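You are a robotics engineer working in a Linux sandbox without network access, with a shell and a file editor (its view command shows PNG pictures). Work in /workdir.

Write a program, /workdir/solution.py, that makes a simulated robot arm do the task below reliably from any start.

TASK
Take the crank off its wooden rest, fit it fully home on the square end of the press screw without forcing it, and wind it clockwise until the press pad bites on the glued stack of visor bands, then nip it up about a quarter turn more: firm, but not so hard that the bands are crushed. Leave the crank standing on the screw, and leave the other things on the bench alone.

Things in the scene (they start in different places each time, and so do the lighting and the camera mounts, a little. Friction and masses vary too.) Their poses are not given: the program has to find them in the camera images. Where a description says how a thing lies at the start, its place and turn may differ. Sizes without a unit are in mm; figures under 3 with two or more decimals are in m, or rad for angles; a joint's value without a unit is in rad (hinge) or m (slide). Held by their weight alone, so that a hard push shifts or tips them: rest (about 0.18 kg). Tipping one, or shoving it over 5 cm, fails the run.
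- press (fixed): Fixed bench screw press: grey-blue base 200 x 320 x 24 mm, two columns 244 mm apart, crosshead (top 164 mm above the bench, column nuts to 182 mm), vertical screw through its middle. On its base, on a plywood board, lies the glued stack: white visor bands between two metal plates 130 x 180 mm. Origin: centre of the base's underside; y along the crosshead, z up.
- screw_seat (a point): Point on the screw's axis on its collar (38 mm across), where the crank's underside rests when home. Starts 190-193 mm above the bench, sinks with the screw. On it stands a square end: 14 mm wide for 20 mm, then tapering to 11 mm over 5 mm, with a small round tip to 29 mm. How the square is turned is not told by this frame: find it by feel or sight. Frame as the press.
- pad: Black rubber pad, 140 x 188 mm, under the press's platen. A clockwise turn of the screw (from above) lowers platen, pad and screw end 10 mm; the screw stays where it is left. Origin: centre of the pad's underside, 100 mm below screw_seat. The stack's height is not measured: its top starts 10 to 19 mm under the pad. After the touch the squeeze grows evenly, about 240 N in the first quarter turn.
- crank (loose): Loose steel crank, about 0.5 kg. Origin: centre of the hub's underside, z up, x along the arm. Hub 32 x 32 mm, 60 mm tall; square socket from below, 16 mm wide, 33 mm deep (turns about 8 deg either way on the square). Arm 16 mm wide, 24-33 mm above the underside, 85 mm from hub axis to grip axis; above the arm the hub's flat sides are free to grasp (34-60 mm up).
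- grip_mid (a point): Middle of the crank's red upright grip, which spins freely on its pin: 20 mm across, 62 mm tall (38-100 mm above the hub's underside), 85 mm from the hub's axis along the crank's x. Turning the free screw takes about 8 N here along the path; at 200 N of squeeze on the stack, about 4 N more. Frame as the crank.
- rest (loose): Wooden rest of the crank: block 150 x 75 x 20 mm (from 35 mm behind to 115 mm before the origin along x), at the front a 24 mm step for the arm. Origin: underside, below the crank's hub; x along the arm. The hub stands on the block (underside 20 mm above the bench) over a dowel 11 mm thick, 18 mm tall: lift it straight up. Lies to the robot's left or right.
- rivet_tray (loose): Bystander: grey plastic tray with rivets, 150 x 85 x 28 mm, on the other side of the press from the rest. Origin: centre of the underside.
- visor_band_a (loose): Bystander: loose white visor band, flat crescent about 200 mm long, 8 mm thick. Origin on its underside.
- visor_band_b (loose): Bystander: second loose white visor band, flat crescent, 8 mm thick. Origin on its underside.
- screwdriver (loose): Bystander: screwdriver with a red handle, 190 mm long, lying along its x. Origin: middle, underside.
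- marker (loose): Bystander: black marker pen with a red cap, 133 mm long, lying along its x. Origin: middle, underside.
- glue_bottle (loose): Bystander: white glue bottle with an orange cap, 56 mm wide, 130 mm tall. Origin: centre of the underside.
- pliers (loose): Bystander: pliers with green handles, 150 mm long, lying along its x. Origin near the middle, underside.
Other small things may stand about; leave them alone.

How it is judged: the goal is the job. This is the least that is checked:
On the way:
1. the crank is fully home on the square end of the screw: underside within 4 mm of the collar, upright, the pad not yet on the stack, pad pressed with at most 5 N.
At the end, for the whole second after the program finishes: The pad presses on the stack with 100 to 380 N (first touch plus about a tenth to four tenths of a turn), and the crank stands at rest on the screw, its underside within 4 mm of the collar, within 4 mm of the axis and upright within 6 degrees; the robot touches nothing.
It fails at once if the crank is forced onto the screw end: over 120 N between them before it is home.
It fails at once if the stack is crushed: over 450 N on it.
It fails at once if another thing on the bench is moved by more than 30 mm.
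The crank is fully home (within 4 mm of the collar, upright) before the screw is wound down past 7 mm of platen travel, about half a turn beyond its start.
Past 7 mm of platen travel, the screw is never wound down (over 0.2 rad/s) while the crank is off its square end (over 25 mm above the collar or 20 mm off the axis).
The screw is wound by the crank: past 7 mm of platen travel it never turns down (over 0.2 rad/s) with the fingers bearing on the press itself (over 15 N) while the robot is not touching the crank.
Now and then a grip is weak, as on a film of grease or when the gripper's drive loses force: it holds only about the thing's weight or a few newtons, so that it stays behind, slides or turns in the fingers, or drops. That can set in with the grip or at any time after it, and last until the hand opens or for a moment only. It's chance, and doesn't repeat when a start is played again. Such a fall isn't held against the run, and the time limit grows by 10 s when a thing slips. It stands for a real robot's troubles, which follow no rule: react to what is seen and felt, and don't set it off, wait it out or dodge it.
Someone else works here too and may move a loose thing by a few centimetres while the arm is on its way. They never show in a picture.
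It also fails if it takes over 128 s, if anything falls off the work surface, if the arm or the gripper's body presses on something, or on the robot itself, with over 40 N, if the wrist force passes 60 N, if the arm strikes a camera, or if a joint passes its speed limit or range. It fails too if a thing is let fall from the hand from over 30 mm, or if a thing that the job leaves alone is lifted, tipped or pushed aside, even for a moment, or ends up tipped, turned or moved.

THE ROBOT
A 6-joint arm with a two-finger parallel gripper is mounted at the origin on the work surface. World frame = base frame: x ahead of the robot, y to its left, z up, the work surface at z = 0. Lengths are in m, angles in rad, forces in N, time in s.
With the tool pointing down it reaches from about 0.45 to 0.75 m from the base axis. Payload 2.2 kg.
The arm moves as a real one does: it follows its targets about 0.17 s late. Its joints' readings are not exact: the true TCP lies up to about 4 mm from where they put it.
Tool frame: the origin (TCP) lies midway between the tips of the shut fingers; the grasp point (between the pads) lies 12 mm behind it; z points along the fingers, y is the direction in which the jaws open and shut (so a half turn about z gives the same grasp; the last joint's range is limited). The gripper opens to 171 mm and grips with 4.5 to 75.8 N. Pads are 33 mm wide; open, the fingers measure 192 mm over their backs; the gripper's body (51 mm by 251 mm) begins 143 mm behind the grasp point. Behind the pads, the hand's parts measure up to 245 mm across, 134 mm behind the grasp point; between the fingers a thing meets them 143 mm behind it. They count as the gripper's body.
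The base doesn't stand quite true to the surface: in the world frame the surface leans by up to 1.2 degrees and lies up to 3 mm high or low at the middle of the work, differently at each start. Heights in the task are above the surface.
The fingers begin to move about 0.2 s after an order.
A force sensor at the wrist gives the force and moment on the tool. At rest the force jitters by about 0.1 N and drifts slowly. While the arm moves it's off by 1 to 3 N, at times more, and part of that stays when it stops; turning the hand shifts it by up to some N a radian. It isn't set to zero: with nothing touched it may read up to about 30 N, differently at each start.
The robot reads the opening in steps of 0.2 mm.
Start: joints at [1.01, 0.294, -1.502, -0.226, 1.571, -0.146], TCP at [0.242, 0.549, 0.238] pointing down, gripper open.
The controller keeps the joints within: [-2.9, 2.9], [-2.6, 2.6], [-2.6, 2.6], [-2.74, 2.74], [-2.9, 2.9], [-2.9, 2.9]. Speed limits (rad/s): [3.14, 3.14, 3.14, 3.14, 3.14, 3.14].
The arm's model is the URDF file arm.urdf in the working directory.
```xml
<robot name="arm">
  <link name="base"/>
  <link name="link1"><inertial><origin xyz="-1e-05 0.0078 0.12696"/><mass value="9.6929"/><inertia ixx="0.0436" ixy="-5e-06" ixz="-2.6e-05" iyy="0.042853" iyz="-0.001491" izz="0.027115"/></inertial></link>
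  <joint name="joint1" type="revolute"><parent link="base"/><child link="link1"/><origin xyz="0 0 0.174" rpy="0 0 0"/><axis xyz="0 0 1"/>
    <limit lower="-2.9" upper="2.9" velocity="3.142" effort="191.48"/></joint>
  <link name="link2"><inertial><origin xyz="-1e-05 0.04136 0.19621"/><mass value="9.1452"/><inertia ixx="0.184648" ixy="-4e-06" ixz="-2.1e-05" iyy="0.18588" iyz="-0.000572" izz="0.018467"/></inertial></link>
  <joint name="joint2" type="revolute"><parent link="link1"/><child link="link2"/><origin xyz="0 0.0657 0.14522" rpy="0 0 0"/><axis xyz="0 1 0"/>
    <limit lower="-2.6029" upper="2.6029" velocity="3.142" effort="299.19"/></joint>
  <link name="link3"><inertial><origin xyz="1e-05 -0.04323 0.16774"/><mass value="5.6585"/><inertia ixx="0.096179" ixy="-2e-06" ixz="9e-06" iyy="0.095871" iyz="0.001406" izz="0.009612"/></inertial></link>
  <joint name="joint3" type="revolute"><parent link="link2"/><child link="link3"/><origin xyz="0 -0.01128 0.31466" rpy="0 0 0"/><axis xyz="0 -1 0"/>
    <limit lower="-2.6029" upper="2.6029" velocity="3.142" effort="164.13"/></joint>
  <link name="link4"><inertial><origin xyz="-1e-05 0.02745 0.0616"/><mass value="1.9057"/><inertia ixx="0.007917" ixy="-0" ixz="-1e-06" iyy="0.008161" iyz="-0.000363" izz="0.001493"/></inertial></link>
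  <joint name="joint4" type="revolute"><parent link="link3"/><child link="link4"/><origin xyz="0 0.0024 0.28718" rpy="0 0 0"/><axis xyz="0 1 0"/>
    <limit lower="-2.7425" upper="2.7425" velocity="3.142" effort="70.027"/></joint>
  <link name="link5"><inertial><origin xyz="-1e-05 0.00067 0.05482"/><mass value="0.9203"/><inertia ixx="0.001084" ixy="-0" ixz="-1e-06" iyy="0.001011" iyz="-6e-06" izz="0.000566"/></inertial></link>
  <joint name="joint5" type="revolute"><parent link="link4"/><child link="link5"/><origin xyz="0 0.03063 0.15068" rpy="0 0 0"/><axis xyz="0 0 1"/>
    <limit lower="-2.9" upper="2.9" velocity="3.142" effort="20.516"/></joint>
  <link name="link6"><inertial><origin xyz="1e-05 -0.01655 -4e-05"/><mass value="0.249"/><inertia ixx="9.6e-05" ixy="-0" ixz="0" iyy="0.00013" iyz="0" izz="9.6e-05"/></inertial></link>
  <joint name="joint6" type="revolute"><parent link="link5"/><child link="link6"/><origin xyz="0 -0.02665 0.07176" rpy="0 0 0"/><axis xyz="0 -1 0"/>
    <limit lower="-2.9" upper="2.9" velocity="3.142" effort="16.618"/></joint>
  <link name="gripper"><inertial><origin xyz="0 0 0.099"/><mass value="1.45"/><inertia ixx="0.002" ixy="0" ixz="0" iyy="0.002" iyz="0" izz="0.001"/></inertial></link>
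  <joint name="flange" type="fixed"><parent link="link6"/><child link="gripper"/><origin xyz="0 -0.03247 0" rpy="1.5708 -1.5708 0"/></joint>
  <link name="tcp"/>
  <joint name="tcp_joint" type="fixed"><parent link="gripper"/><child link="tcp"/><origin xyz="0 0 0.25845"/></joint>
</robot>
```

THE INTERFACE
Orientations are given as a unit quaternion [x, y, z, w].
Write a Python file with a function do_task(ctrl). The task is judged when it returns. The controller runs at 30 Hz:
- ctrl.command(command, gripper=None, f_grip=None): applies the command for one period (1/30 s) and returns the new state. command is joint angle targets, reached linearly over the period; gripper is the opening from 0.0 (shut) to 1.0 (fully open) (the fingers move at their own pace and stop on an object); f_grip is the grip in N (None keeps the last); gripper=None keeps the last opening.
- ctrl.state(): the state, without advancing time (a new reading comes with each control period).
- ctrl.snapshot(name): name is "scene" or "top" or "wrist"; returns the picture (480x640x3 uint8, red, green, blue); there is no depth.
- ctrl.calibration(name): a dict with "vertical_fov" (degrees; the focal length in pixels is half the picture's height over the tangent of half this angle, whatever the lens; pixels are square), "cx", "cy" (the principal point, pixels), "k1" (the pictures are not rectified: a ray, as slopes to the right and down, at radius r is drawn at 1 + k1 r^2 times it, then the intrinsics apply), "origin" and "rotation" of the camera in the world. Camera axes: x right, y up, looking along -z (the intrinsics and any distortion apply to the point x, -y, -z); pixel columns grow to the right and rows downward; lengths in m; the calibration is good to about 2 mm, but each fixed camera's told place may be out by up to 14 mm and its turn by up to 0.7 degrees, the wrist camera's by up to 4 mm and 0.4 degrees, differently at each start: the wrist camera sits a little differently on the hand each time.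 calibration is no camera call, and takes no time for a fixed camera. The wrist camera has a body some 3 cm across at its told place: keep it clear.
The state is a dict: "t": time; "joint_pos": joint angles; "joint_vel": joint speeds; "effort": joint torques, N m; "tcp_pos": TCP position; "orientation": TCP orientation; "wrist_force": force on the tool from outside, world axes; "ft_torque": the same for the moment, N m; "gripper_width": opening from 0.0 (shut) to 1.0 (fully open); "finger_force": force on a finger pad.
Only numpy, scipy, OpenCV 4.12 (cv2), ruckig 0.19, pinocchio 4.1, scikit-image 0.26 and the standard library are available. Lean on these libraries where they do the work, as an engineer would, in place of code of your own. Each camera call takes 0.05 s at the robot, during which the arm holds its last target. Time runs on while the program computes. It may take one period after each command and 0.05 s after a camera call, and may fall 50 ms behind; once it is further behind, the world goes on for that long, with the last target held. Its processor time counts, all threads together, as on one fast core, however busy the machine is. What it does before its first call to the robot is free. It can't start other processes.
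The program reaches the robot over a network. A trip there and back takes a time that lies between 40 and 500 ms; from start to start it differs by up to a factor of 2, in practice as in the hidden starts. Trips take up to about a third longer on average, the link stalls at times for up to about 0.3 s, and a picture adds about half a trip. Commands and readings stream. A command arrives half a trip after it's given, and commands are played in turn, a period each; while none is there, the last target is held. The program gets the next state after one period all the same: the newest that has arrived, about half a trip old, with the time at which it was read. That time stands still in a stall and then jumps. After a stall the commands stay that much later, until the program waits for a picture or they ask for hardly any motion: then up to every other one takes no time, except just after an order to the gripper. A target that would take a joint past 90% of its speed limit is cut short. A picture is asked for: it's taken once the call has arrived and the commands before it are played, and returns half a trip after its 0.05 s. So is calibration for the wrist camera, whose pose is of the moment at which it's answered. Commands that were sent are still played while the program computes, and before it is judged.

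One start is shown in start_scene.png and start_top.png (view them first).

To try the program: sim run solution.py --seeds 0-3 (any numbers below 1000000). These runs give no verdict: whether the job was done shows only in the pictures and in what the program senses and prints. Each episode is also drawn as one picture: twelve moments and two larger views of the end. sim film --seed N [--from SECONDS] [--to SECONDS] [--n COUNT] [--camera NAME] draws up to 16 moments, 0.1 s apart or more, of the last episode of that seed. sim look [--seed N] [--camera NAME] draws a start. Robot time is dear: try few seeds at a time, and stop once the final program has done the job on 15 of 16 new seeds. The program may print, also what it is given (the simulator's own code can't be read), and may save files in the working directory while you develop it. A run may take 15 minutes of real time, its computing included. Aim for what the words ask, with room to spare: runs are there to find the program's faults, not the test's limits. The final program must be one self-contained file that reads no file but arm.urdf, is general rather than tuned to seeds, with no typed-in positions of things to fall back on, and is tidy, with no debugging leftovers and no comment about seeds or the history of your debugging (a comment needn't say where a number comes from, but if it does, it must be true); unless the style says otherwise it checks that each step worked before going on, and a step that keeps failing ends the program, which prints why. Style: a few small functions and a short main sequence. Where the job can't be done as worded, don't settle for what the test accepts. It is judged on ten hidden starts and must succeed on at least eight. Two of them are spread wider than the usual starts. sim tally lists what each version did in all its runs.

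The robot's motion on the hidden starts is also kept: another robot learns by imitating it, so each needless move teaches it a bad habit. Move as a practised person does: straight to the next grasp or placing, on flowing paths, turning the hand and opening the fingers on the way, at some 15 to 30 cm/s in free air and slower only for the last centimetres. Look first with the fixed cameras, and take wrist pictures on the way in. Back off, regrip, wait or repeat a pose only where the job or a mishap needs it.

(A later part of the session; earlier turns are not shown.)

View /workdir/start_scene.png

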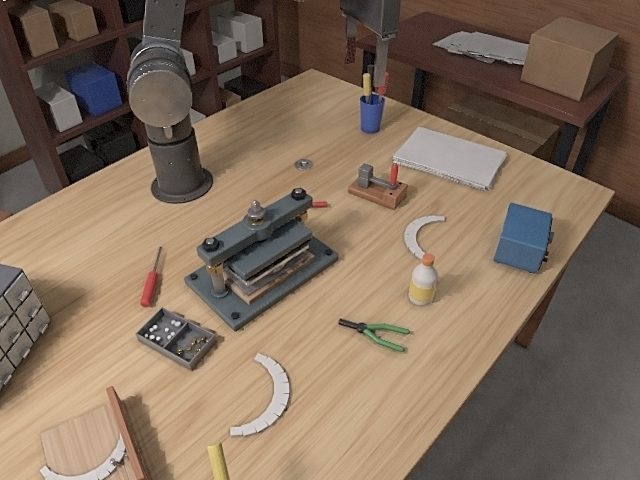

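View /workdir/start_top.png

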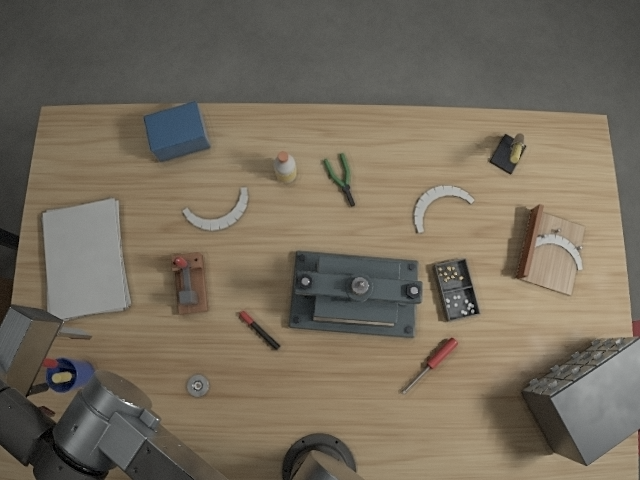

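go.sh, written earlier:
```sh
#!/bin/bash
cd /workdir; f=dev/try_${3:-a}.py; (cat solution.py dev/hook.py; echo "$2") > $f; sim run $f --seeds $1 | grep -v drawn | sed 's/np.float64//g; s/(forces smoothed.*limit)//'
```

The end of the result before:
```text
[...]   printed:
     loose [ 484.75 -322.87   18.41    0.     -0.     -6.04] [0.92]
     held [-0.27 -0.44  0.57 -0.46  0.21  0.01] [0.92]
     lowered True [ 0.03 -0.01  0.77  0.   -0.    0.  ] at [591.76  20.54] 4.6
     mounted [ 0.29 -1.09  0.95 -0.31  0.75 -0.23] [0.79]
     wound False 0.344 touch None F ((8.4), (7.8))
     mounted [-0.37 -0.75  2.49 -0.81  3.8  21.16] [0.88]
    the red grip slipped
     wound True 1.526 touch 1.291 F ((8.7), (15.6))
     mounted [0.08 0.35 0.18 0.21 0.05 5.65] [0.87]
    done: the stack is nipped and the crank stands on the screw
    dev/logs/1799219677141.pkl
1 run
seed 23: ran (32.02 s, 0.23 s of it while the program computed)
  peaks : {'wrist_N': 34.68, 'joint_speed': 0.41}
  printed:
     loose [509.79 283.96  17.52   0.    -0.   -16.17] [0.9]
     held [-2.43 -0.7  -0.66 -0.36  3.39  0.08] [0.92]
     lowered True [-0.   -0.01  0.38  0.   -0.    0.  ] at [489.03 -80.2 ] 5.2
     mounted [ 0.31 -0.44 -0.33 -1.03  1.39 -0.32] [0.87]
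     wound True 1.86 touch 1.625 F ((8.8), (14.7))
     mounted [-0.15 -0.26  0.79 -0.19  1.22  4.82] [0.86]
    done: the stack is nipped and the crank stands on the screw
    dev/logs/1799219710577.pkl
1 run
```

```bash
cd /workdir && cat -n solution.py | sed -n 1,340p
```

```bash
cd /workdir && cat -n solution.py | sed -n 340,700p
```

```bash
cd /workdir && cat dev/go.sh dev/hook.py; sim tally
```

```text
     1	"""Fit a crank on a screw press and wind it until the stack is firmly nipped."""
     2	import itertools
     3	
     4	import cv2
     5	import numpy as np
     6	import pinocchio as pin
     7	from numpy.linalg import inv, norm
     8	from scipy.interpolate import BSpline
     9	from scipy.ndimage import map_coordinates
    10	from scipy.optimize import least_squares
    11	from scipy.spatial.transform import Rotation
    12	
    13	DT = 1 / 30
    14	MM = 1e-3
    15	TURN = 2 * np.pi
    16	UP = np.array([0.0, 0.0, 1.0])
    17	
    18	
    19	class Failure(Exception):
    20	    """The job can't be carried on."""
    21	
    22	
    23	class Mishap(Exception):
    24	    """The crank is not where it should be, and has to be picked up afresh."""
    25	
    26	
    27	# ---------------------------------------------------------------- geometry
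    28	
    29	def pose(position=(0, 0, 0), turn=(0, 0, 0)):
    30	    T = np.eye(4)
    31	    T[:3, :3] = pin.exp3(np.asarray(turn, float))
    32	    T[:3, 3] = position
    33	    return T
    34	
    35	
    36	def place(T, points):
    37	    return np.asarray(points) @ T[:3, :3].T + T[:3, 3]
    38	
    39	
    40	def turned(points, yaws):
    41	    return np.einsum("yij,pj->ypi", Rotation.from_euler("z", yaws).as_matrix(), points)
    42	
    43	
    44	def raised(T, height):
    45	    return pose(height * UP) @ T
    46	
    47	
    48	def heading(T):
    49	    return np.arctan2(T[1, 0], T[0, 0])
    50	
    51	
    52	def tilt(T):
    53	    return np.arccos(min(T[2, 2], 1))
    54	
    55	
    56	def wrap(angle, period=TURN):
    57	    return (angle + period / 2) % period - period / 2
    58	
    59	
    60	def ramp(values, zero, one):
    61	    return np.clip((values - zero) / (one - zero), 0, 1)
    62	
    63	
    64	def box(xs, ys, zs):
    65	    return np.array(list(itertools.product(xs, ys, zs))) * MM
    66	
    67	
    68	def cylinder(x, y, radius, zs):
    69	    angles = np.linspace(0, TURN, 20, endpoint=False)
    70	    return np.array([[x + radius * np.cos(a), y + radius * np.sin(a), z] for a in angles for z in zs]) * MM
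    71	
    72	
    73	# Shapes in mm, as their outlines show in the wrist camera.
    74	HUB = box((-16, 16), (-16, 16), (0, 56.5))
    75	ARM = box((16, 85), (-7.8, 7.8), (24, 33))
    76	BOSS = cylinder(85, 0, 12.2, (24, 33))
    77	RED_GRIP = cylinder(85, 0, 11, (38, 96))
    78	PIN_TOP = cylinder(85, 0, 3.7, (100,))
    79	COLUMN_TOPS = [cylinder(0, y, 8, (182,)) for y in (-122, 122)]
    80	
    81	
    82	def pads(opening):
    83	    half = opening / MM / 2
    84	    return [box((-14.7, 15.9), ys, (-83.5, -2.1)) for ys in ((-half - 3, -half - 0.9), (half - 0.3, half + 2.7))]
    85	
    86	
    87	def fingers(opening):
    88	    half = opening / MM / 2
    89	    return [box((-17, 17), (side * (half - 0.5), side * (half + 11)), (-130, 0)) for side in (-1, 1)]
    90	
    91	
    92	CRANK_RADIUS = 85 * MM
    93	SEAT_HEIGHT = 191.5 * MM
    94	LEAD = 10 * MM / TURN
    95	DOWN = pose(turn=(np.pi, 0, 0))
    96	ON_HUB = pose([0, 0, 34 * MM]) @ DOWN
    97	ON_GRIP = pose([CRANK_RADIUS, 0, 52 * MM])
    98	HUB_WIDTH, GRIP_WIDTH = 32 * MM, 19.5 * MM
    99	HUB_FORCE, GRIP_FORCE = 60, 40
   100	FIRM = 0.7  # share of the ordered force that a sound grip shows at the pad
   101	SENSOR = (0, 0, -0.258)
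   102	
   103	# How the crank may lie: on its rest; or, after a fall, standing, leaning on its arm, on a side or on its back.
   104	ON_REST = pose(0.02 * UP)
   105	FALLEN = [pose((support + rise) * MM * UP, np.radians(turn)) for support in (0, 22, 200) for rise, turn in (
   106	    (0, (0, 0, 0)), (4, (0, 16, 0)), (16, (90, 0, 0)), (16, (-90, 0, 0)), (16, (0, -90, 0)))]
   107	
   108	
   109	# ------------------------------------------------------------------ vision
   110	
   111	class View:
   112	    """A picture, its camera, and colour maps that hardly depend on the lighting."""
   113	
   114	    def __init__(self, image, calibration, camera=None):
   115	        self.camera = camera_pose(calibration) if camera is None else camera
   116	        self.focal = image.shape[0] / 2 / np.tan(np.radians(calibration["vertical_fov"]) / 2)
   117	        self.centre = np.array([calibration["cx"], calibration["cy"]])
   118	        self.k1 = calibration["k1"]
   119	        red, green, blue = cv2.split(cv2.log(blur(image.astype(np.float32), 0.7) + 4))
   120	        self.light, self.red, self.warm = (red + green + blue) / 3, red - green, red - blue
   121	        self.bright = np.exp(self.light - self.light.mean())
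   122	        self.hand = []  # shapes in the world that hide things
   123	
   124	    def project(self, points):
   125	        local = (points - self.camera[:3, 3]) @ self.camera[:3, :3]
   126	        slope = local[..., :2] * [1, -1] / -local[..., 2:]
   127	        return slope * (1 + self.k1 * (slope ** 2).sum(-1, keepdims=True)) * self.focal + self.centre
   128	
   129	    def at_height(self, pixels, z):
   130	        slope = drawn = (pixels - self.centre) / self.focal
   131	        for _ in range(6):
   132	            slope = drawn / (1 + self.k1 * (slope ** 2).sum(-1, keepdims=True))
   133	        rays = np.insert(slope * [1, -1], 2, -1, axis=-1) @ self.camera[:3, :3].T
   134	        return self.camera[:3, 3] + rays * (z - self.camera[2, 3]) / rays[..., 2:]
   135	
   136	    def scale(self, z):
   137	        """Pixels per metre at height z, in the middle of the picture."""
   138	        return self.focal * self.camera[2, 2] / (self.camera[2, 3] - z)
   139	
   140	
   141	def camera_pose(calibration):
   142	    return pose(calibration["origin"], Rotation.from_quat(calibration["rotation"]).as_rotvec())
   143	
   144	
   145	def blur(values, sigma):
   146	    return cv2.GaussianBlur(values, (0, 0), sigma)
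   147	
   148	
   149	def sample(values, pixels):
   150	    return map_coordinates(values, [pixels[..., 1], pixels[..., 0]], order=1, mode="nearest")
   151	
   152	
   153	def peaks(values, floor, count):
   154	    """Pixels of the highest local maxima."""
   155	    rows, cols = np.nonzero((values == cv2.dilate(values, np.ones((7, 7)))) & (values > floor))
   156	    return np.c_[cols, rows][np.argsort(-values[rows, cols])[:count]].astype(float)
   157	
   158	
   159	def find_press(view):
   160	    """Rough pose of the press: two bright column tops in dark nuts, a grey-blue crosshead and a steel collar."""
   161	    radius = 8 * MM * view.scale(0.182)
   162	    spots = blur(view.light, 0.6 * radius) - blur(view.light, 1.4 * radius)
   163	    points = view.at_height(peaks(spots, 0.04, 250), 0.182)
   164	    span = points[:, None] - points
   165	    i, j = np.nonzero((abs(norm(span, axis=2) - 0.244) < 0.014) & (span[..., 1] > 0))
   166	    if len(i) == 0:
   167	        return None
   168	    origins, yaws = (points[i] + points[j]) / 2 - 0.182 * UP, np.arctan2(-span[i, j, 0], span[i, j, 1])
   169	
   170	    def mean_of(values, model):
   171	        return sample(values, view.project(origins[:, None] + turned(model, yaws))).mean(-1)
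   172	
   173	    crosshead, collar = box((-15, 15), (-90, -70, 70, 90), (164,)), cylinder(0, 0, 13, (192,))
   174	    score = mean_of(ramp(view.red, 0.04, -0.04), crosshead)
   175	    score *= ramp(mean_of(view.red, collar) - mean_of(view.red, crosshead), -0.02, 0.08)
   176	    for y in (-122, 122):
   177	        contrast = mean_of(view.light, cylinder(0, y, 4, (182,))) - mean_of(view.light, cylinder(0, y, 13, (180,)))
   178	        score *= np.sqrt(ramp(contrast, 0, 1))
   179	    best = score.argmax()
   180	    return pose(origins[best], yaws[best] * UP) if score[best] > 0.12 else None
   181	
   182	
   183	def find_crank(view, attitude=ON_REST):
   184	    """Rough poses of the crank in that attitude, best first: a red grip with a grey arm and hub beside it."""
   185	    grip = place(attitude, [CRANK_RADIUS, 0, 0.075])
   186	    red = blur(view.red, 6 * MM * view.scale(grip[2]))
   187	    pixels = peaks(red, 0.25, 30)
   188	    if len(pixels) == 0:
   189	        return []
   190	    grips, yaws = view.at_height(pixels, grip[2]), np.radians(np.arange(0, 360, 3))
   191	
   192	    def mean_of(values, model):
   193	        return sample(values, view.project(grips[:, None, None] + turned(place(attitude, model) - grip, yaws))).mean(-1)
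   194	
   195	    grey = ramp(view.warm, 0.32, 0.12) * (view.red > -0.07)
   196	    score = mean_of(grey, box((25, 40, 55), (-3, 3), (30,))) * mean_of(grey, box((-11, 0, 11), (-11, 11), (20, 55)))
   197	    score *= ramp(mean_of(red, box((85,), (0,), (55, 70, 85))), 0.1, 0.33)
   198	    if attitude is ON_REST:
   199	        wood = np.r_[box((35, 45, 55), (-22, 22), (0,)), box((-10, 10, 90), (-32, 32), (0,))]
   200	        score *= 0.3 + 0.7 * mean_of(ramp(view.red, 0.1, 0.22), wood)
   201	    return [pose(grips[g], yaws[score[g].argmax()] * UP) @ pose(-grip) @ attitude
   202	            for g in np.argsort(-score.max(1))[:2] if score[g].max() > 0.25]
   203	
   204	
   205	def outline(view, T, part, screens):
   206	    """Points on the silhouette of a convex part that the screens leave free, and its outward normals there."""
   207	    pixels = view.project(place(T, part))
   208	    hull = cv2.convexHull(pixels.astype(np.float32), returnPoints=False)[:, 0]
   209	    points, normals = [], []
   210	    for a, b in zip(hull, np.roll(hull, -1)):
   211	        edge = pixels[b] - pixels[a]
   212	        count = int(norm(edge) / 4) + 1
   213	        points += [part[a] + (part[b] - part[a]) * (k + 0.5) / count for k in range(count)]
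   214	        normals += [np.array([edge[1], -edge[0]]) / norm(edge)] * count
   215	    covered = np.zeros(view.light.shape, np.uint8)
   216	    for screen in screens:
   217	        cv2.fillConvexPoly(covered, cv2.convexHull(np.int32(view.project(screen) * 16)), 1, shift=4)
   218	    points, normals = np.array(points), np.array(normals)
   219	    free = sample(covered, view.project(place(T, points)) + 2 * normals) == 0
   220	    return points[free], normals[free]
   221	
   222	
   223	def nearest_edges(view, T, reach, part, strength_along, screens=()):
   224	    """Outline points, their normals, the strongest edge within reach of each, and whether there is one."""
   225	    points, normals = outline(view, T, part, [*view.hand, *(place(T, screen) for screen in screens)])
   226	    pixels = view.project(place(T, points))
   227	    offsets = np.arange(-reach, reach + 0.1, 0.5)
   228	    strength = strength_along(pixels[:, None] + np.r_[offsets - 0.25, reach + 0.25][:, None] * normals[:, None])
   229	    best = offsets[(strength * np.exp(-0.5 * (offsets / reach) ** 2)).argmax(1)]
   230	    weight = np.clip(strength, 1e-6, None) ** 2 * (abs(offsets - best[:, None]) <= 1.5)
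   231	    return points, normals, pixels + normals * (weight @ offsets / weight.sum(1))[:, None], strength.max(1) > 0.01
   232	
   233	
   234	def fit_outlines(view, T, outlines, slack, reaches, bloom=0.0):
   235	    """Move a model onto the picture's edges; return its pose and how well its parts' outlines match, from 0 to 1.
   236	
   237	    slack is how far the pose may well be out, in the model's frame: three lengths in mm, three angles in degrees.
   238	    bloom is how many pixels too wide or narrow the sheen may make each part look.
   239	    """
   240	    def moved(x):
   241	        return T @ pose(x[:3] * slack[:3] * MM, np.radians(x[3:6] * slack[3:]))
   242	
   243	    def misses(x):
   244	        return ((view.project(place(moved(x), points)) - targets) * normals).sum(1) + bloom * np.repeat(x[6:], counts)
   245	
   246	    x = np.zeros(6 + len(outlines))
   247	    for reach in reaches:
   248	        found = [nearest_edges(view, moved(x), reach, *each) for each in outlines]
   249	        counts = [len(each[0]) for each in found]
   250	        points, normals, targets, clear = map(np.concatenate, zip(*found))
   251	        spread = max(reach / 4, 0.6)
   252	        x = least_squares(lambda x: np.r_[clear * np.arcsinh(misses(x) / spread) / 2, x], x, method="lm", ftol=1e-4).x
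   253	    hits = np.split(clear * np.exp(-0.5 * misses(x) ** 2), np.cumsum(counts)[:-1])
   254	    return moved(x), np.sum([each.sum() / max(len(each), 8) for each in hits]) / max(np.minimum(counts, 8).sum() / 8, 2)
   255	
   256	
   257	def fit_crank(view, guesses, slack, reaches=(5, 3, 2)):
   258	    """The best of the fits from all guesses, as a pose and a match."""
   259	    def colour_change(pixels):
   260	        return norm([np.diff(sample(values, pixels)) for values in (view.red, view.warm, view.light / 2)], axis=0)
   261	
   262	    steel = [(HUB, colour_change, [ARM, BOSS, RED_GRIP]), (ARM, colour_change, [HUB, BOSS, RED_GRIP]),
   263	             (BOSS, colour_change, [HUB, ARM, RED_GRIP])]
   264	    pin_top = [(PIN_TOP, lambda pixels: np.diff(sample(view.red, pixels)))]
   265	    fits = [fit_outlines(view, T, steel + pin_top * int(tilt(T) < 1.2), slack, reaches, bloom=0.5) for T in guesses]
   266	    return max(fits, key=lambda fit: fit[1], default=(None, 0))
   267	
   268	
   269	def by_pin(view, guesses):
   270	    """The guess that best puts the crank's grey pin top in the middle of its red grip."""
   271	    def redness(model):
   272	        return sample(view.red, view.project(np.array([place(T, model) for T in guesses]))).mean(-1)
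   273	
   274	    return guesses[np.argmax(redness(cylinder(85, 0, 6.5, (97,))) - redness(cylinder(85, 0, 2, (100,))) / 2)]
   275	
   276	
   277	def loose_crank(view):
   278	    """Pose of the crank on its rest or, failing that, wherever it fell; None if it isn't seen."""
   279	    crank, match = fit_crank(view, find_crank(view)[:1], (10, 10, 5, 0.6, 0.6, 6), (10, 5, 3, 2))
   280	    if match < 0.8 or tilt(crank) > 0.04:
   281	        guesses = [T for attitude in [ON_REST, *FALLEN] for T in find_crank(view, attitude)]
   282	        crank, match = fit_crank(view, guesses, (6, 6, 6, 3, 3, 3), (16, 10, 6, 3, 2))
   283	    if match < 0.68:
   284	        return None
   285	    return crank if tilt(crank) > 0.06 else pose(crank[:3, 3], heading(crank) * UP)
   286	
   287	
   288	def held_crank(view, tool):
   289	    """Pose of the crank in the tool frame, allowing for its having turned or slid between the pads."""
   290	    pivot = pose(47 * MM * UP)
   291	    turns = [pivot @ pose(turn=(0, np.radians(sag), 0)) @ inv(pivot) for sag in range(-3, 40)]
   292	    shifts = [tool @ inv(ON_HUB) @ pose([x * MM, 0, z * MM]) for x, z in ((0, 0), (1.5, 5), (0, -9), (0, -16))]
   293	    guesses = [by_pin(view, [shift @ turn for turn in turns]) for shift in shifts]
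   294	    crank, match = fit_crank(view, guesses, (4, 1, 6, 0.5, 2, 0.5))
   295	    if match < 0.75:
   296	        raise Mishap("the crank has slipped in the fingers")
   297	    return inv(tool) @ crank
   298	
   299	
   300	def mounted_crank(view, upright, yaws, heights=(0,)):
   301	    """Pose of the crank on the screw, sagging in the play of its socket and turned by one of the yaws (degrees)."""
   302	    plays = [pose(0.25 * MM * sag * UP, np.radians(yaw) * UP) @ pose([-0.13 * MM * sag, 0, 0], (0, np.radians(sag), 0))
   303	             for sag in range(9) for yaw in yaws]
   304	    guesses = [by_pin(view, [raised(upright, height) @ play for play in plays]) for height in heights]
   305	    crank, match = fit_crank(view, guesses, (0.5, 0.5, 1.5, 0.5, 1, 1))
   306	    return crank if match > 0.65 else None
   307	
   308	
   309	def fit_press(view, rough):
   310	    outlines = [(top, lambda pixels: -np.diff(sample(view.bright, pixels))) for top in COLUMN_TOPS]
   311	    return fit_outlines(view, rough, outlines, (10, 10, 10, 0.1, 0.1, 5), (6, 3, 2))
   312	
   313	
   314	def fit_pads(view, tool, opening):
   315	    outlines = [(pad, lambda pixels: np.diff(sample(view.bright, pixels))) for pad in pads(opening)]
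   316	    return fit_outlines(view, tool, outlines, (3, 3, 3, 0.12, 0.12, 0.12), (16, 8, 3, 2))
   317	
   318	
   319	def square_heading(view, press):
   320	    """Heading of the screw's square end, modulo a quarter turn, from the straight edges of its shoulders."""
   321	    yaws = np.radians(np.arange(0, 360, 1.5))
   322	    score = np.zeros(len(yaws))
   323	    for half, z in ((7, 20), (5.5, 25)):
   324	        lines = [turned(box((half + out,), np.linspace(-0.8, 0.8, 9) * half, (z,)), yaws)
   325	                 for out in np.arange(-1, 1.1, 0.25)]
   326	        profile = sample(view.light, view.project(np.array(lines) + press[:3, 3] + SEAT_HEIGHT * UP))
   327	        steps = profile[2:] - profile[:-2]
   328	        score += np.sqrt(np.maximum(abs(steps.mean(-1)) - 0.5 * steps.std(-1), 0).max(0))
   329	    score = score.reshape(4, -1).sum(0)
   330	    return yaws[sum(np.roll(score, k) for k in range(-3, 4)).argmax()]
   331	
   332	
   333	# --------------------------------------------------------------------- arm
   334	
   335	class Arm:
   336	    """Cartesian control of the tool, with its fingers, force sensor and camera."""
   337	
   338	    FULL_OPENING = 171 * MM
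   339	
   340	    def __init__(self, ctrl):
```

```text
   340	    def __init__(self, ctrl):
   341	        self.model = pin.buildModelFromUrdf("arm.urdf")
   342	        self.data = self.model.createData()
   343	        self.frame = self.model.getFrameId("tcp")
   344	        self.ctrl = ctrl
   345	        self.lens = ctrl.calibration("wrist")
   346	        self.state = ctrl.state()
   347	        self.joints = np.array(self.state["joint_pos"])
   348	        self.target = self.tool
   349	        self.mount = inv(self.tool) @ camera_pose(self.lens)
   350	        self.mount_checked = False
   351	        self.wrenches, self.zero = [], np.zeros(6)
   352	
   353	    def forward(self, joints):
   354	        pin.framesForwardKinematics(self.model, self.data, joints)
   355	        return self.data.oMf[self.frame].homogeneous.copy()
   356	
   357	    @property
   358	    def tool(self):
   359	        return self.forward(np.array(self.state["joint_pos"]))
   360	
   361	    @property
   362	    def opening(self):
   363	        return self.state["gripper_width"] * self.FULL_OPENING
   364	
   365	    def wrench(self, count=2):
   366	        return np.mean(self.wrenches[-count:], axis=0) - self.zero
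   367	
   368	    def tare(self):
   369	        self.zero = np.mean(self.wrenches[-5:], axis=0)
   370	
   371	    def solve(self, T, joints):
   372	        """Joint angles near the given ones that put the tool at T."""
   373	        for _ in range(20):
   374	            now = self.forward(joints)
   375	            error = np.r_[T[:3, 3] - now[:3, 3], pin.log3(T[:3, :3] @ now[:3, :3].T)]
   376	            if norm(error) < 1e-6 and np.all(abs(joints) < self.model.upperPositionLimit - 0.01):
   377	                return joints
   378	            J = pin.computeFrameJacobian(self.model, self.data, joints, self.frame, pin.LOCAL_WORLD_ALIGNED)
   379	            joints = joints + np.linalg.solve(J.T @ J + 1e-6 * np.eye(6), J.T @ error)
   380	        raise Failure("the pose is out of reach")
   381	
   382	    def step(self, T, opening=None, grip=None):
   383	        self.joints, self.target = self.solve(T, self.joints), T
   384	        width = None if opening is None else opening / self.FULL_OPENING
   385	        self.state = self.ctrl.command(self.joints, gripper=width, f_grip=grip)
   386	        self.wrenches.append(np.r_[self.state["wrist_force"], self.state["ft_torque"]])
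   387	
   388	    def hold(self, seconds, until=lambda: False, **fingers):
   389	        for _ in range(round(seconds / DT)):
   390	            self.step(self.target, **fingers)
   391	            if until():
   392	                break
   393	
   394	    def move(self, goal, via=(), speed=0.3, ease=0.0, until=lambda: False, **fingers):
   395	        """Flow past the via points to the goal, slowly for the first `ease` metres; False if cut short."""
   396	        start = self.target
   397	        corners = np.array([start[:3, 3], *via, goal[:3, 3]])
   398	        degree = min(len(corners) - 1, 2)
   399	        knots = np.r_[[0] * degree, np.linspace(0, 1, len(corners) - degree + 1), [1] * degree]
   400	        path = BSpline(knots, corners, degree)(np.linspace(0, 1, 300))
   401	        along = np.r_[0, np.cumsum(norm(np.diff(path, axis=0), axis=1) + 1e-9)]
   402	        turn = pin.log3(goal[:3, :3] @ start[:3, :3].T)
   403	        times = np.cumsum([0, ease / 0.03, max((along[-1] - ease) / speed, norm(turn) / 1.2, 0.1)])
   404	        lengths = np.interp(np.arange(0, times[-1] + DT, DT), times, [0, ease, along[-1]])
   405	        pace = np.convolve(np.diff(lengths), np.hanning(16)[1:-1])
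   406	        for length in along[-1] * np.cumsum(pace) / pace.sum():
   407	            T = pose(turn=ramp(length, ease, along[-1]) * turn) @ start
   408	            T[:3, 3] = [np.interp(length, along, axis) for axis in path.T]
   409	            self.step(T, **fingers)
   410	            if until():
   411	                return False
   412	        return True
   413	
   414	    def close_on(self, width, grip):
   415	        """Shut the fingers; True if they press firmly on something of that width."""
   416	        def firm():
   417	            return abs(self.opening - width) < 2.5 * MM and self.state["finger_force"] > FIRM * grip
   418	
   419	        self.hold(0.3, opening=0, grip=grip)
   420	        self.hold(1.5, until=lambda: firm() or self.opening < width - 5 * MM)
   421	        return firm()
   422	
   423	    def look(self, settle=0.3):
   424	        """A wrist picture from the arm at rest. The first one also corrects the camera's mount by the pads."""
   425	        self.hold(settle)
   426	        image = self.ctrl.snapshot("wrist")
   427	        self.state = self.ctrl.state()
   428	        view = View(image, self.lens, self.tool @ self.mount)
   429	        if not self.mount_checked:
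   430	            seen, match = fit_pads(view, self.tool, self.opening)
   431	            if match > 0.6:
   432	                self.mount, self.mount_checked = inv(seen) @ view.camera, True
   433	        view.camera = self.tool @ self.mount
   434	        view.hand = [place(self.tool, finger) for finger in fingers(self.opening)]
   435	        return view
   436	
   437	
   438	# ----------------------------------------------------- fitting the crank
   439	
   440	def survey(ctrl):
   441	    """Rough poses of the press and the crank from the fixed cameras."""
   442	    press, cranks = None, []
   443	    for name in ("top", "scene", "top"):
   444	        view = View(ctrl.snapshot(name), ctrl.calibration(name))
   445	        press, cranks = find_press(view) if press is None else press, cranks or find_crank(view)
   446	        if press is not None and cranks:
   447	            return press, cranks[0]
   448	    raise Failure("the press or the crank is not in sight")
   449	
   450	
   451	def go_above(arm, goal, press, clear=0.28, **fingers):
   452	    """Come down on the goal from above, passing over the press at the clear height if that is in the way."""
   453	    start, end = arm.target[:3, 3], goal[:3, 3]
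   454	    in_the_way = norm(np.linspace(start, end, 20)[:, :2] - press[:2, 3], axis=1).min() < 0.22
   455	    height = max(clear, end[2]) if in_the_way else end[2] + 0.04
   456	    via = [np.r_[(0.75 * start + 0.25 * end)[:2], max(height, start[2])], np.r_[end[:2], height]]
   457	    arm.move(goal, via, **fingers)
   458	
   459	
   460	def backed_off(tool, distance):
   461	    return tool @ pose([0, 0, -distance])
   462	
   463	
   464	def hub_grasp(crank, tool):
   465	    """The tool's pose on the hub: along its axis or, if the crank lies flat, half way between that and vertical."""
   466	    if tilt(crank) < 0.5:
   467	        return crank @ ON_HUB
   468	    up = np.round(crank[2, :3])
   469	    if norm(up[:2]) != 1 or up[2]:
   470	        raise Failure("the crank lies in a way that the hand can't take it")
   471	    hinge = np.cross(UP, up)
   472	    slanted = crank @ pose((48 * UP + 2 * up) * MM, hinge * TURN / 8)
   473	    ways = [slanted @ pose(turn=np.arctan2(*side * up[1::-1]) * UP) @ DOWN for side in (1, -1)]
   474	    return max(ways, key=lambda way: way[:3, 0] @ tool[:3, 0])
   475	
   476	
   477	def clear_of(press, tool):
   478	    """The tool pose, provided the hand stays off the press there."""
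   479	    hand = np.r_[box((-17, 17), (-40, 40), (0, -60)), box((-26, 26), range(-125, 126, 25), (-146, -200))]
   480	    local = place(inv(press) @ tool, hand)
   481	    for half_x, half_y, top in ((0.1, 0.16, 0.024), (0.075, 0.1, 0.125), (0.028, 0.145, 0.182)):
   482	        if np.any((abs(local[:, 0]) < half_x) & (abs(local[:, 1]) < half_y) & (local[:, 2] < top)):
   483	            raise Failure("the crank lies too close to the press for the hand")
   484	    return tool
   485	
   486	
   487	def pick(arm, press, crank):
   488	    """Look at the crank on the way in and grasp its hub; return its pose, or None if it wasn't seen."""
   489	    go_above(arm, clear_of(press, backed_off(hub_grasp(crank, arm.target), 0.075)), press, opening=0.07)
   490	    crank = loose_crank(arm.look())
   491	    if crank is None:
   492	        return None
   493	    grasp = clear_of(press, hub_grasp(crank, arm.target))
   494	    arm.hold(DT, opening=0.056)
   495	    arm.tare()
   496	    lead_in = [backed_off(grasp, 0.06)[:3, 3]]
   497	    speed = 0.15 if tilt(crank) < 0.01 else 0.03
   498	    if not arm.move(grasp, lead_in, speed, until=lambda: norm(arm.wrench()[:3]) > 10):
   499	        arm.move(backed_off(arm.tool, 0.01))
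   500	        raise Mishap("the fingers met something on the way to the hub")
   501	    if not arm.close_on(HUB_WIDTH, HUB_FORCE):
   502	        raise Mishap("the fingers have no firm hold of the hub")
   503	    return crank
   504	
   505	
   506	def set_down(arm, floor):
   507	    """Lower the hand until its load lands or the tool is at the floor height, then open it and draw it back."""
   508	    arm.hold(0.7)
   509	    arm.tare()
   510	    for _ in range(round(15 / DT)):
   511	        if arm.wrench()[2] > 6 or arm.target[2, 3] < floor:
   512	            break
   513	        arm.step(raised(arm.target, -0.012 * DT * (arm.tool[2, 3] - arm.target[2, 3] < 4 * MM)))
   514	    arm.step(raised(arm.target, arm.tool[2, 3] - arm.target[2, 3]))
   515	    arm.hold(0.6, opening=0.07)
   516	    arm.move(backed_off(arm.target, 0.075), speed=0.15)
   517	
   518	
   519	def stand_up(arm, press, crank):
   520	    """Stand the grasped crank upright where it lay; return its new pose."""
   521	    upright = crank @ pose(turn=np.cross(UP, np.round(crank[2, :3])) * TURN / 4)
   522	    upright = pose(place(crank, 0.03 * UP) - 0.016 * UP, heading(upright) * UP)
   523	    goal = clear_of(press, upright @ inv(crank) @ arm.target)
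   524	    arm.move(raised(arm.target, 0.04), speed=0.1)
   525	    arm.move(raised(goal, 0.015), via=[goal[:3, 3] + 0.06 * UP])
   526	    set_down(arm, goal[2, 3] - 0.015)
   527	    return upright
   528	
   529	
   530	def retrieve(arm, press, crank):
   531	    """After a mishap: put back what is still in the fingers, or look from above for where it fell."""
   532	    lost_at, grasp = arm.tool[:3, 3], hub_grasp(crank, arm.target)
   533	    arm.hold(0.5)
   534	    holding = abs(arm.opening - HUB_WIDTH) < 5 * MM
   535	    far = norm(lost_at - grasp[:3, 3]) > 0.06
   536	    if holding and far:
   537	        go_above(arm, raised(grasp, 0.07), press, clear=0.32)
   538	    if holding:
   539	        set_down(arm, grasp[2, 3] - 3 * MM)
   540	        return crank
   541	    arm.hold(0.4, opening=0.07)
   542	    if not far:
   543	        return crank
   544	    height = max(0.29, arm.target[2, 3])
   545	    for spot in (lost_at, grasp[:3, 3], press[:3, 3]):
   546	        look = pose(np.r_[spot[:2], height], np.arctan2(spot[1], spot[0]) * UP) @ pose([-0.04, 0, 0]) @ DOWN
   547	        arm.move(look, via=[np.r_[arm.target[:2, 3], height]] * 2, opening=0.1)
   548	        crank = loose_crank(arm.look())
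   549	        if crank is not None:
   550	            return crank
   551	    raise Failure("the crank is nowhere to be seen")
   552	
   553	
   554	def carry(arm, press):
   555	    """Ease the crank off its dowel and bring it beside the screw, where the camera sees both."""
   556	    goal = press @ pose([-0.035, 0.04, 0.25]) @ ON_HUB
   557	    start = arm.target[:3, 3]
   558	    way = goal[:3, 3] - start
   559	    clear = start + way * np.clip(1 - 0.27 / norm(way[:2]), 0, 0.4)
   560	
   561	    def slipped():
   562	        lift = arm.tool[2, 3] - start[2]
   563	        weak = arm.state["finger_force"] < FIRM * HUB_FORCE or (lift > 5 * MM and arm.wrench(4)[2] > -2.2)
   564	        return (weak and lift < 18 * MM) or arm.opening < HUB_WIDTH - 5 * MM
   565	
   566	    via = [start + min(0.09, way[2]) * UP, np.r_[clear[:2], goal[2, 3] + 0.01]]
   567	    if not arm.move(goal, via, ease=0.018, until=slipped):
   568	        raise Mishap("the crank slipped on the way to the press")
   569	
   570	
   571	def aim(arm):
   572	    """Return the crank's pose when home on the square (None if the press isn't seen), and its pose in the hand."""
   573	    view = arm.look()
   574	    held, rough = held_crank(view, arm.tool), find_press(view)
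   575	    press, match = (None, 0) if rough is None else fit_press(view, rough)
   576	    if match < 0.7:
   577	        return None, held
   578	    yaw = heading(press) + wrap(square_heading(view, press) - heading(press), TURN / 4)
   579	    return pose(press[:3, 3] + SEAT_HEIGHT * UP, yaw * UP), held
   580	
   581	
   582	def wiggle(seconds):
   583	    """Offset of the crank while it feels for the square: a small circle, and ever wider twists to and fro."""
   584	    radius = 1.5 * MM * ramp(seconds, 0, 1)
   585	    yaw = np.interp(seconds, (0, 0.8, 3, 6.6, 12), (0, 0.2, -0.35, 0.55, -0.8))
   586	    return np.array([radius * np.cos(4 * seconds), radius * np.sin(4 * seconds), yaw])
   587	
   588	
   589	def lower_on_square(arm, home, held):
   590	    """Lower the socket over the square, yielding to it and wiggling if it sticks; True if it meets the collar."""
   591	    target, speed, stuck = raised(home, 30 * MM), 0.0, 0.0
   592	    arm.move(target @ inv(held), via=[(home @ inv(held))[:3, 3] + 0.058 * UP], speed=0.15)
   593	    for _ in range(round(16 / DT)):
   594	        height, level = (arm.tool @ held)[2, 3] - home[2, 3], target[2, 3] - home[2, 3]
   595	        if height > 29.5 * MM:
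   596	            arm.tare()
   597	        force, moment = np.split(arm.wrench(), 2)
   598	        if force[2] > 3.5 and height < 5 * MM:
   599	            arm.step(raised(target, height - level) @ inv(held))
   600	            return True
   601	        if arm.opening < HUB_WIDTH - 5 * MM or height < -7 * MM or (stuck > 0.5 and arm.state["finger_force"] < FIRM * HUB_FORCE):
   602	            break
   603	        # The readings come late, so wherever the crank may land the target keeps only a little ahead of them.
   604	        running_free = height < 17 * MM and force[2] < 2 and not stuck
   605	        lowest = min(height - 3.5 * MM, 2 * MM) if running_free else height - 4.5 * MM
   606	        wanted = np.clip((level - lowest) / 0.1, 0, 0.025)
   607	        twist = moment[2] + np.cross(place(arm.tool, SENSOR) - target[:3, 3], force)[2]
   608	        shift = np.r_[0.12 * MM * force[:2], 0.2 * np.sign(twist) * (abs(twist) > 0.2)] * DT
   609	        if force[2] > 3:
   610	            wanted = min(wanted, 0.15 * MM * (8 - force[2]))
   611	            if abs(twist) < 0.2:
   612	                shift += wiggle(stuck + DT) - wiggle(stuck)
   613	                stuck += DT
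   614	        speed = min(wanted, speed + 0.1 * DT)
   615	        target = pose([*shift[:2], -speed * DT]) @ target @ pose(turn=shift[2] * UP)
   616	        arm.step(target @ inv(held))
   617	    return False
   618	
   619	
   620	def fit_on_screw(arm):
   621	    """Fit the held crank and let go; return its pose when home and upright, and its pose as it stands."""
   622	    beside = arm.target
   623	    for attempt in range(2):
   624	        if attempt:
   625	            above = np.r_[arm.target[:2, 3], beside[2, 3]]
   626	            arm.move(beside @ pose([0, -0.012, 0]), via=[above, above], speed=0.08)
   627	        home, held = aim(arm)
   628	        if home is None:
   629	            continue
   630	        landed = lower_on_square(arm, home, held)
   631	        crank = arm.target @ held
   632	        seat = pose(np.r_[home[:2, 3], crank[2, 3] if landed else home[2, 3]], heading(crank) * UP)
   633	        if not landed:  # it may have slid home through the fingers
   634	            crank = mounted_crank(arm.look(), seat, range(-4, 5), np.arange(0, 30, 6) * MM)
   635	            if crank is None or crank[2, 3] > seat[2, 3] + 5 * MM:
   636	                print("the crank sticks on the square; trying again")
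   637	                continue
   638	        arm.hold(0.3, opening=0.05)
   639	        crank = mounted_crank(arm.look(), seat, range(-4, 5))
   640	        if crank is None or crank[2, 3] > seat[2, 3] + 5 * MM:
   641	            raise Mishap("the crank does not stand home on the screw")
   642	        return seat, crank
   643	    raise Mishap("the crank does not go on the square")
   644	
   645	
   646	def mount_crank(arm, press, crank):
   647	    """Pick the crank up and fit it on the screw, starting afresh after a mishap."""
   648	    for _ in range(5):
   649	        try:
   650	            picked = pick(arm, press, crank)
   651	            if picked is None:
   652	                raise Mishap("the crank is not where it was seen")
   653	            crank = picked
   654	            if tilt(crank) > 0.5:
   655	                crank = stand_up(arm, press, crank)
   656	                continue
   657	            carry(arm, press)
   658	            return fit_on_screw(arm)
   659	        except Mishap as mishap:
   660	            print(mishap)
   661	            crank = retrieve(arm, press, crank)
   662	    raise Failure("the crank could not be fitted")
   663	
   664	
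   665	# ------------------------------------------------------------------ winding
   666	
   667	def first_touch(feel):
   668	    """From (angle, handle force) pairs: the angle at which the force began to climb, or None while it is level."""
   669	    if not feel or feel[-1][0] < 0.7 * TURN:
   670	        return None
   671	    angles, forces = np.array(feel).T
   672	    knees = angles[-1] - np.arange(0.02, 0.45, 0.005) * TURN
   673	    past = np.maximum(angles - knees[:, None], 0) / TURN
   674	    # The free screw's force is level, but for a wave from the sensor's offset.
   675	    level = np.c_[np.ones_like(angles), np.cos(angles), np.sin(angles)]
   676	    levelled = np.linalg.solve(level.T @ level + np.diag([0, 20, 20]), level.T)
   677	    climb, rest = past - past @ levelled.T @ level.T, forces - level @ (levelled @ forces)
   678	    usual, trust = 30, 0.03  # N per turn
   679	    slopes = np.clip((climb @ rest + trust * usual) / ((climb ** 2).sum(1) + trust), 18, 45)
   680	    best = (((rest - slopes[:, None] * climb) ** 2).sum(1) + trust * (slopes - usual) ** 2).argmin()
   681	    rise = forces - level @ (levelled @ (forces - slopes[best] * past[best]))
   682	    return knees[best] if rise[-5:].mean() > 2.2 else None
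   683	
   684	
   685	def on_screw(seat, angle):
   686	    """The crank's pose, home and upright, when wound clockwise by the angle."""
   687	    return seat @ pose(-LEAD * angle * UP, -angle * UP)
   688	
   689	
   690	def wind(arm, seat, crank, angle, feel):
   691	    """Take the red grip, set the crank upright and wind to a quarter turn past first touch.
   692	
   693	    Returns the angle reached, and False if the grip was lost on the way.
   694	    """
   695	    sag = inv(on_screw(seat, angle)) @ crank
   696	    lean = 0.25 * ramp(norm(seat[:2, 3]), 0.63, 0.69)  # stretches the reach round a far screw
   697	    hand = pose(turn=heading(arm.target) * UP) @ pose(turn=(0, -lean, 0)) @ DOWN
   698	
   699	    def tool_at(angle, share):
   700	        sagged = on_screw(seat, angle) @ pose(share * sag[:3, 3], share * pin.log3(sag[:3, :3]))
```

```text
#!/bin/bash
cd /workdir; f=dev/try_${3:-a}.py; (cat solution.py dev/hook.py; echo "$2") > $f; sim run $f --seeds $1 | grep -v drawn | sed 's/np.float64//g; s/(forces smoothed.*limit)//'

import pickle, time
np.set_printoptions(precision=2, suppress=True, linewidth=200)
LOG = dict(steps=[], shots=[], marks=[], cal={})
FAULT = None
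def pr(T): return None if T is None else np.r_[T[:3,3]*1e3,np.degrees(pin.log3(T[:3,:3]))]
def mark(name, **k): LOG['marks'].append((name, len(LOG['steps']), k))
def since(name, n=0):
    m=[i for a,i,_ in LOG['marks'] if a==name]
    return (len(LOG['steps'])-m[n])*DT if len(m)>n else -1
def tap(name, before=None, after=None):
    f = globals()[name]
    def g(*a, **k):
        if before: before(*a, **k)
        r = f(*a, **k)
        if after: after(r, *a, **k)
        return r
    globals()[name] = g
Q=[0]
tap('fit_crank', after=lambda r,*a,**k: Q.__setitem__(0, round(float(r[1]),2)))
tap('loose_crank', after=lambda r,*a: print(' loose', pr(r), Q))
tap('held_crank', after=lambda r,*a: print(' held', pr(ON_HUB@r), Q))
tap('mounted_crank', after=lambda r,v,u,*a: print(' mounted', None if r is None else pr(inv(u)@r), Q))
tap('carry', before=lambda *a: mark('carry'))
tap('lower_on_square', before=lambda a,h,held: mark('fit',home=h), after=lambda r,a,h,held: print(' lowered', r, pr(inv(h)@a.target@held), 'at', h[:2,3]*1e3, round(since('fit',-1+sum(m[0]=='fit' for m in LOG['marks'])),1)))
def _w(r,a,seat,c,ang,feel):
    t=first_touch(feel); mark('wound',touch=t or 0,feel=list(feel)); print(' wound', r[1], round(r[0]/TURN,3), 'touch', t and round(t/TURN,3), 'F', feel and (round(np.median([f[1] for f in feel]),1), round(feel[-1][1],1)))
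tap('wind', before=lambda a,seat,*r: Q.__setitem__(slice(1,2),[]) or LOG.__setitem__('seat',seat), after=_w)
_co=Arm.close_on
def _c(s,w,g):
    r=_co(s,w,g)
    if w<.025: mark('wind',seat=LOG['seat'],zero=s.zero[:3])
    return r
Arm.close_on=_c
class Tap:
    def __init__(s, c): s.c = c; s.g=None; s.f=None; s.was=False
    def state(s): return s.c.state()
    def calibration(s, n):
        LOG['cal'][n] = s.c.calibration(n); return LOG['cal'][n]
    def snapshot(s, n):
        im = s.c.snapshot(n); LOG['shots'].append((n, im, s.c.state(), len(LOG['steps']))); return im
    def command(s, q, gripper=None, f_grip=None):
        if gripper is not None: s.g=gripper
        if f_grip is not None: s.f=f_grip
        o = FAULT and FAULT(s)
        if o: gripper,f_grip = o.get('g',s.g), o.get('f',s.f)
        elif s.was: gripper,f_grip = s.g,s.f
        s.was=bool(o)
        st = s.c.command(q, gripper=gripper, f_grip=f_grip); LOG['steps'].append((np.array(q), gripper, f_grip, st)); return st
_do = do_task
def do_task(ctrl):
    try: _do(Tap(ctrl))
    finally:
        fn = 'dev/logs/%d.pkl' % int(time.time()*1000); print(fn); pickle.dump(LOG, open(fn, 'wb'))
versions 1-4: 8 runs
version 5, dev/try2.py: 1 runs, on seeds 5; peak wrist force 2 N, highest fall 0 mm, largest shift of a thing to be left alone 0 mm
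version 6, dev/try1.py: 3 runs, on seeds 3-5; peak wrist force 43 N, highest fall 0 mm, largest shift of a thing to be left alone 5 mm
version 7, dev/try2.py: 2 runs, on seeds 6-7; peak wrist force 48 N, highest fall 0 mm, largest shift of a thing to be left alone 7 mm
version 8, dev/reach.py: 3 runs, on seeds 46,61,63; peak wrist force 0 N, highest fall 0 mm, largest shift of a thing to be left alone 0 mm
version 9, dev/try.py: 4 runs, on seeds 6-9; peak wrist force 59 N, highest fall 0 mm, largest shift of a thing to be left alone 2 mm
version 10, dev/try.py: 4 runs, on seeds 6-9; peak wrist force 33 N, highest fall 0 mm, largest shift of a thing to be left alone 2 mm
version 11, dev/try.py: 8 runs, on seeds 10-17; peak wrist force 31 N, highest fall 0 mm, largest shift of a thing to be left alone 2 mm
version 12, dev/try.py: 4 runs, on seeds 18-21; peak wrist force 47 N, highest fall 7 mm, largest shift of a thing to be left alone 5 mm
version 13, dev/try_a.py: 1 runs, on seeds 19; peak wrist force 25 N, highest fall 0 mm, largest shift of a thing to be left alone 1 mm
version 14, dev/try_a.py: 1 runs, on seeds 20; peak wrist force 35 N, highest fall 0 mm, largest shift of a thing to be left alone 1 mm
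version 15, dev/try_a.py: 1 runs, on seeds 22; peak wrist force 23 N, highest fall 0 mm, largest shift of a thing to be left alone 1 mm
version 16, dev/try_a.py: 1 runs, on seeds 23; peak wrist force 35 N, highest fall 0 mm, largest shift of a thing to be left alone 0 mm
The program as it stands hasn't run.
```

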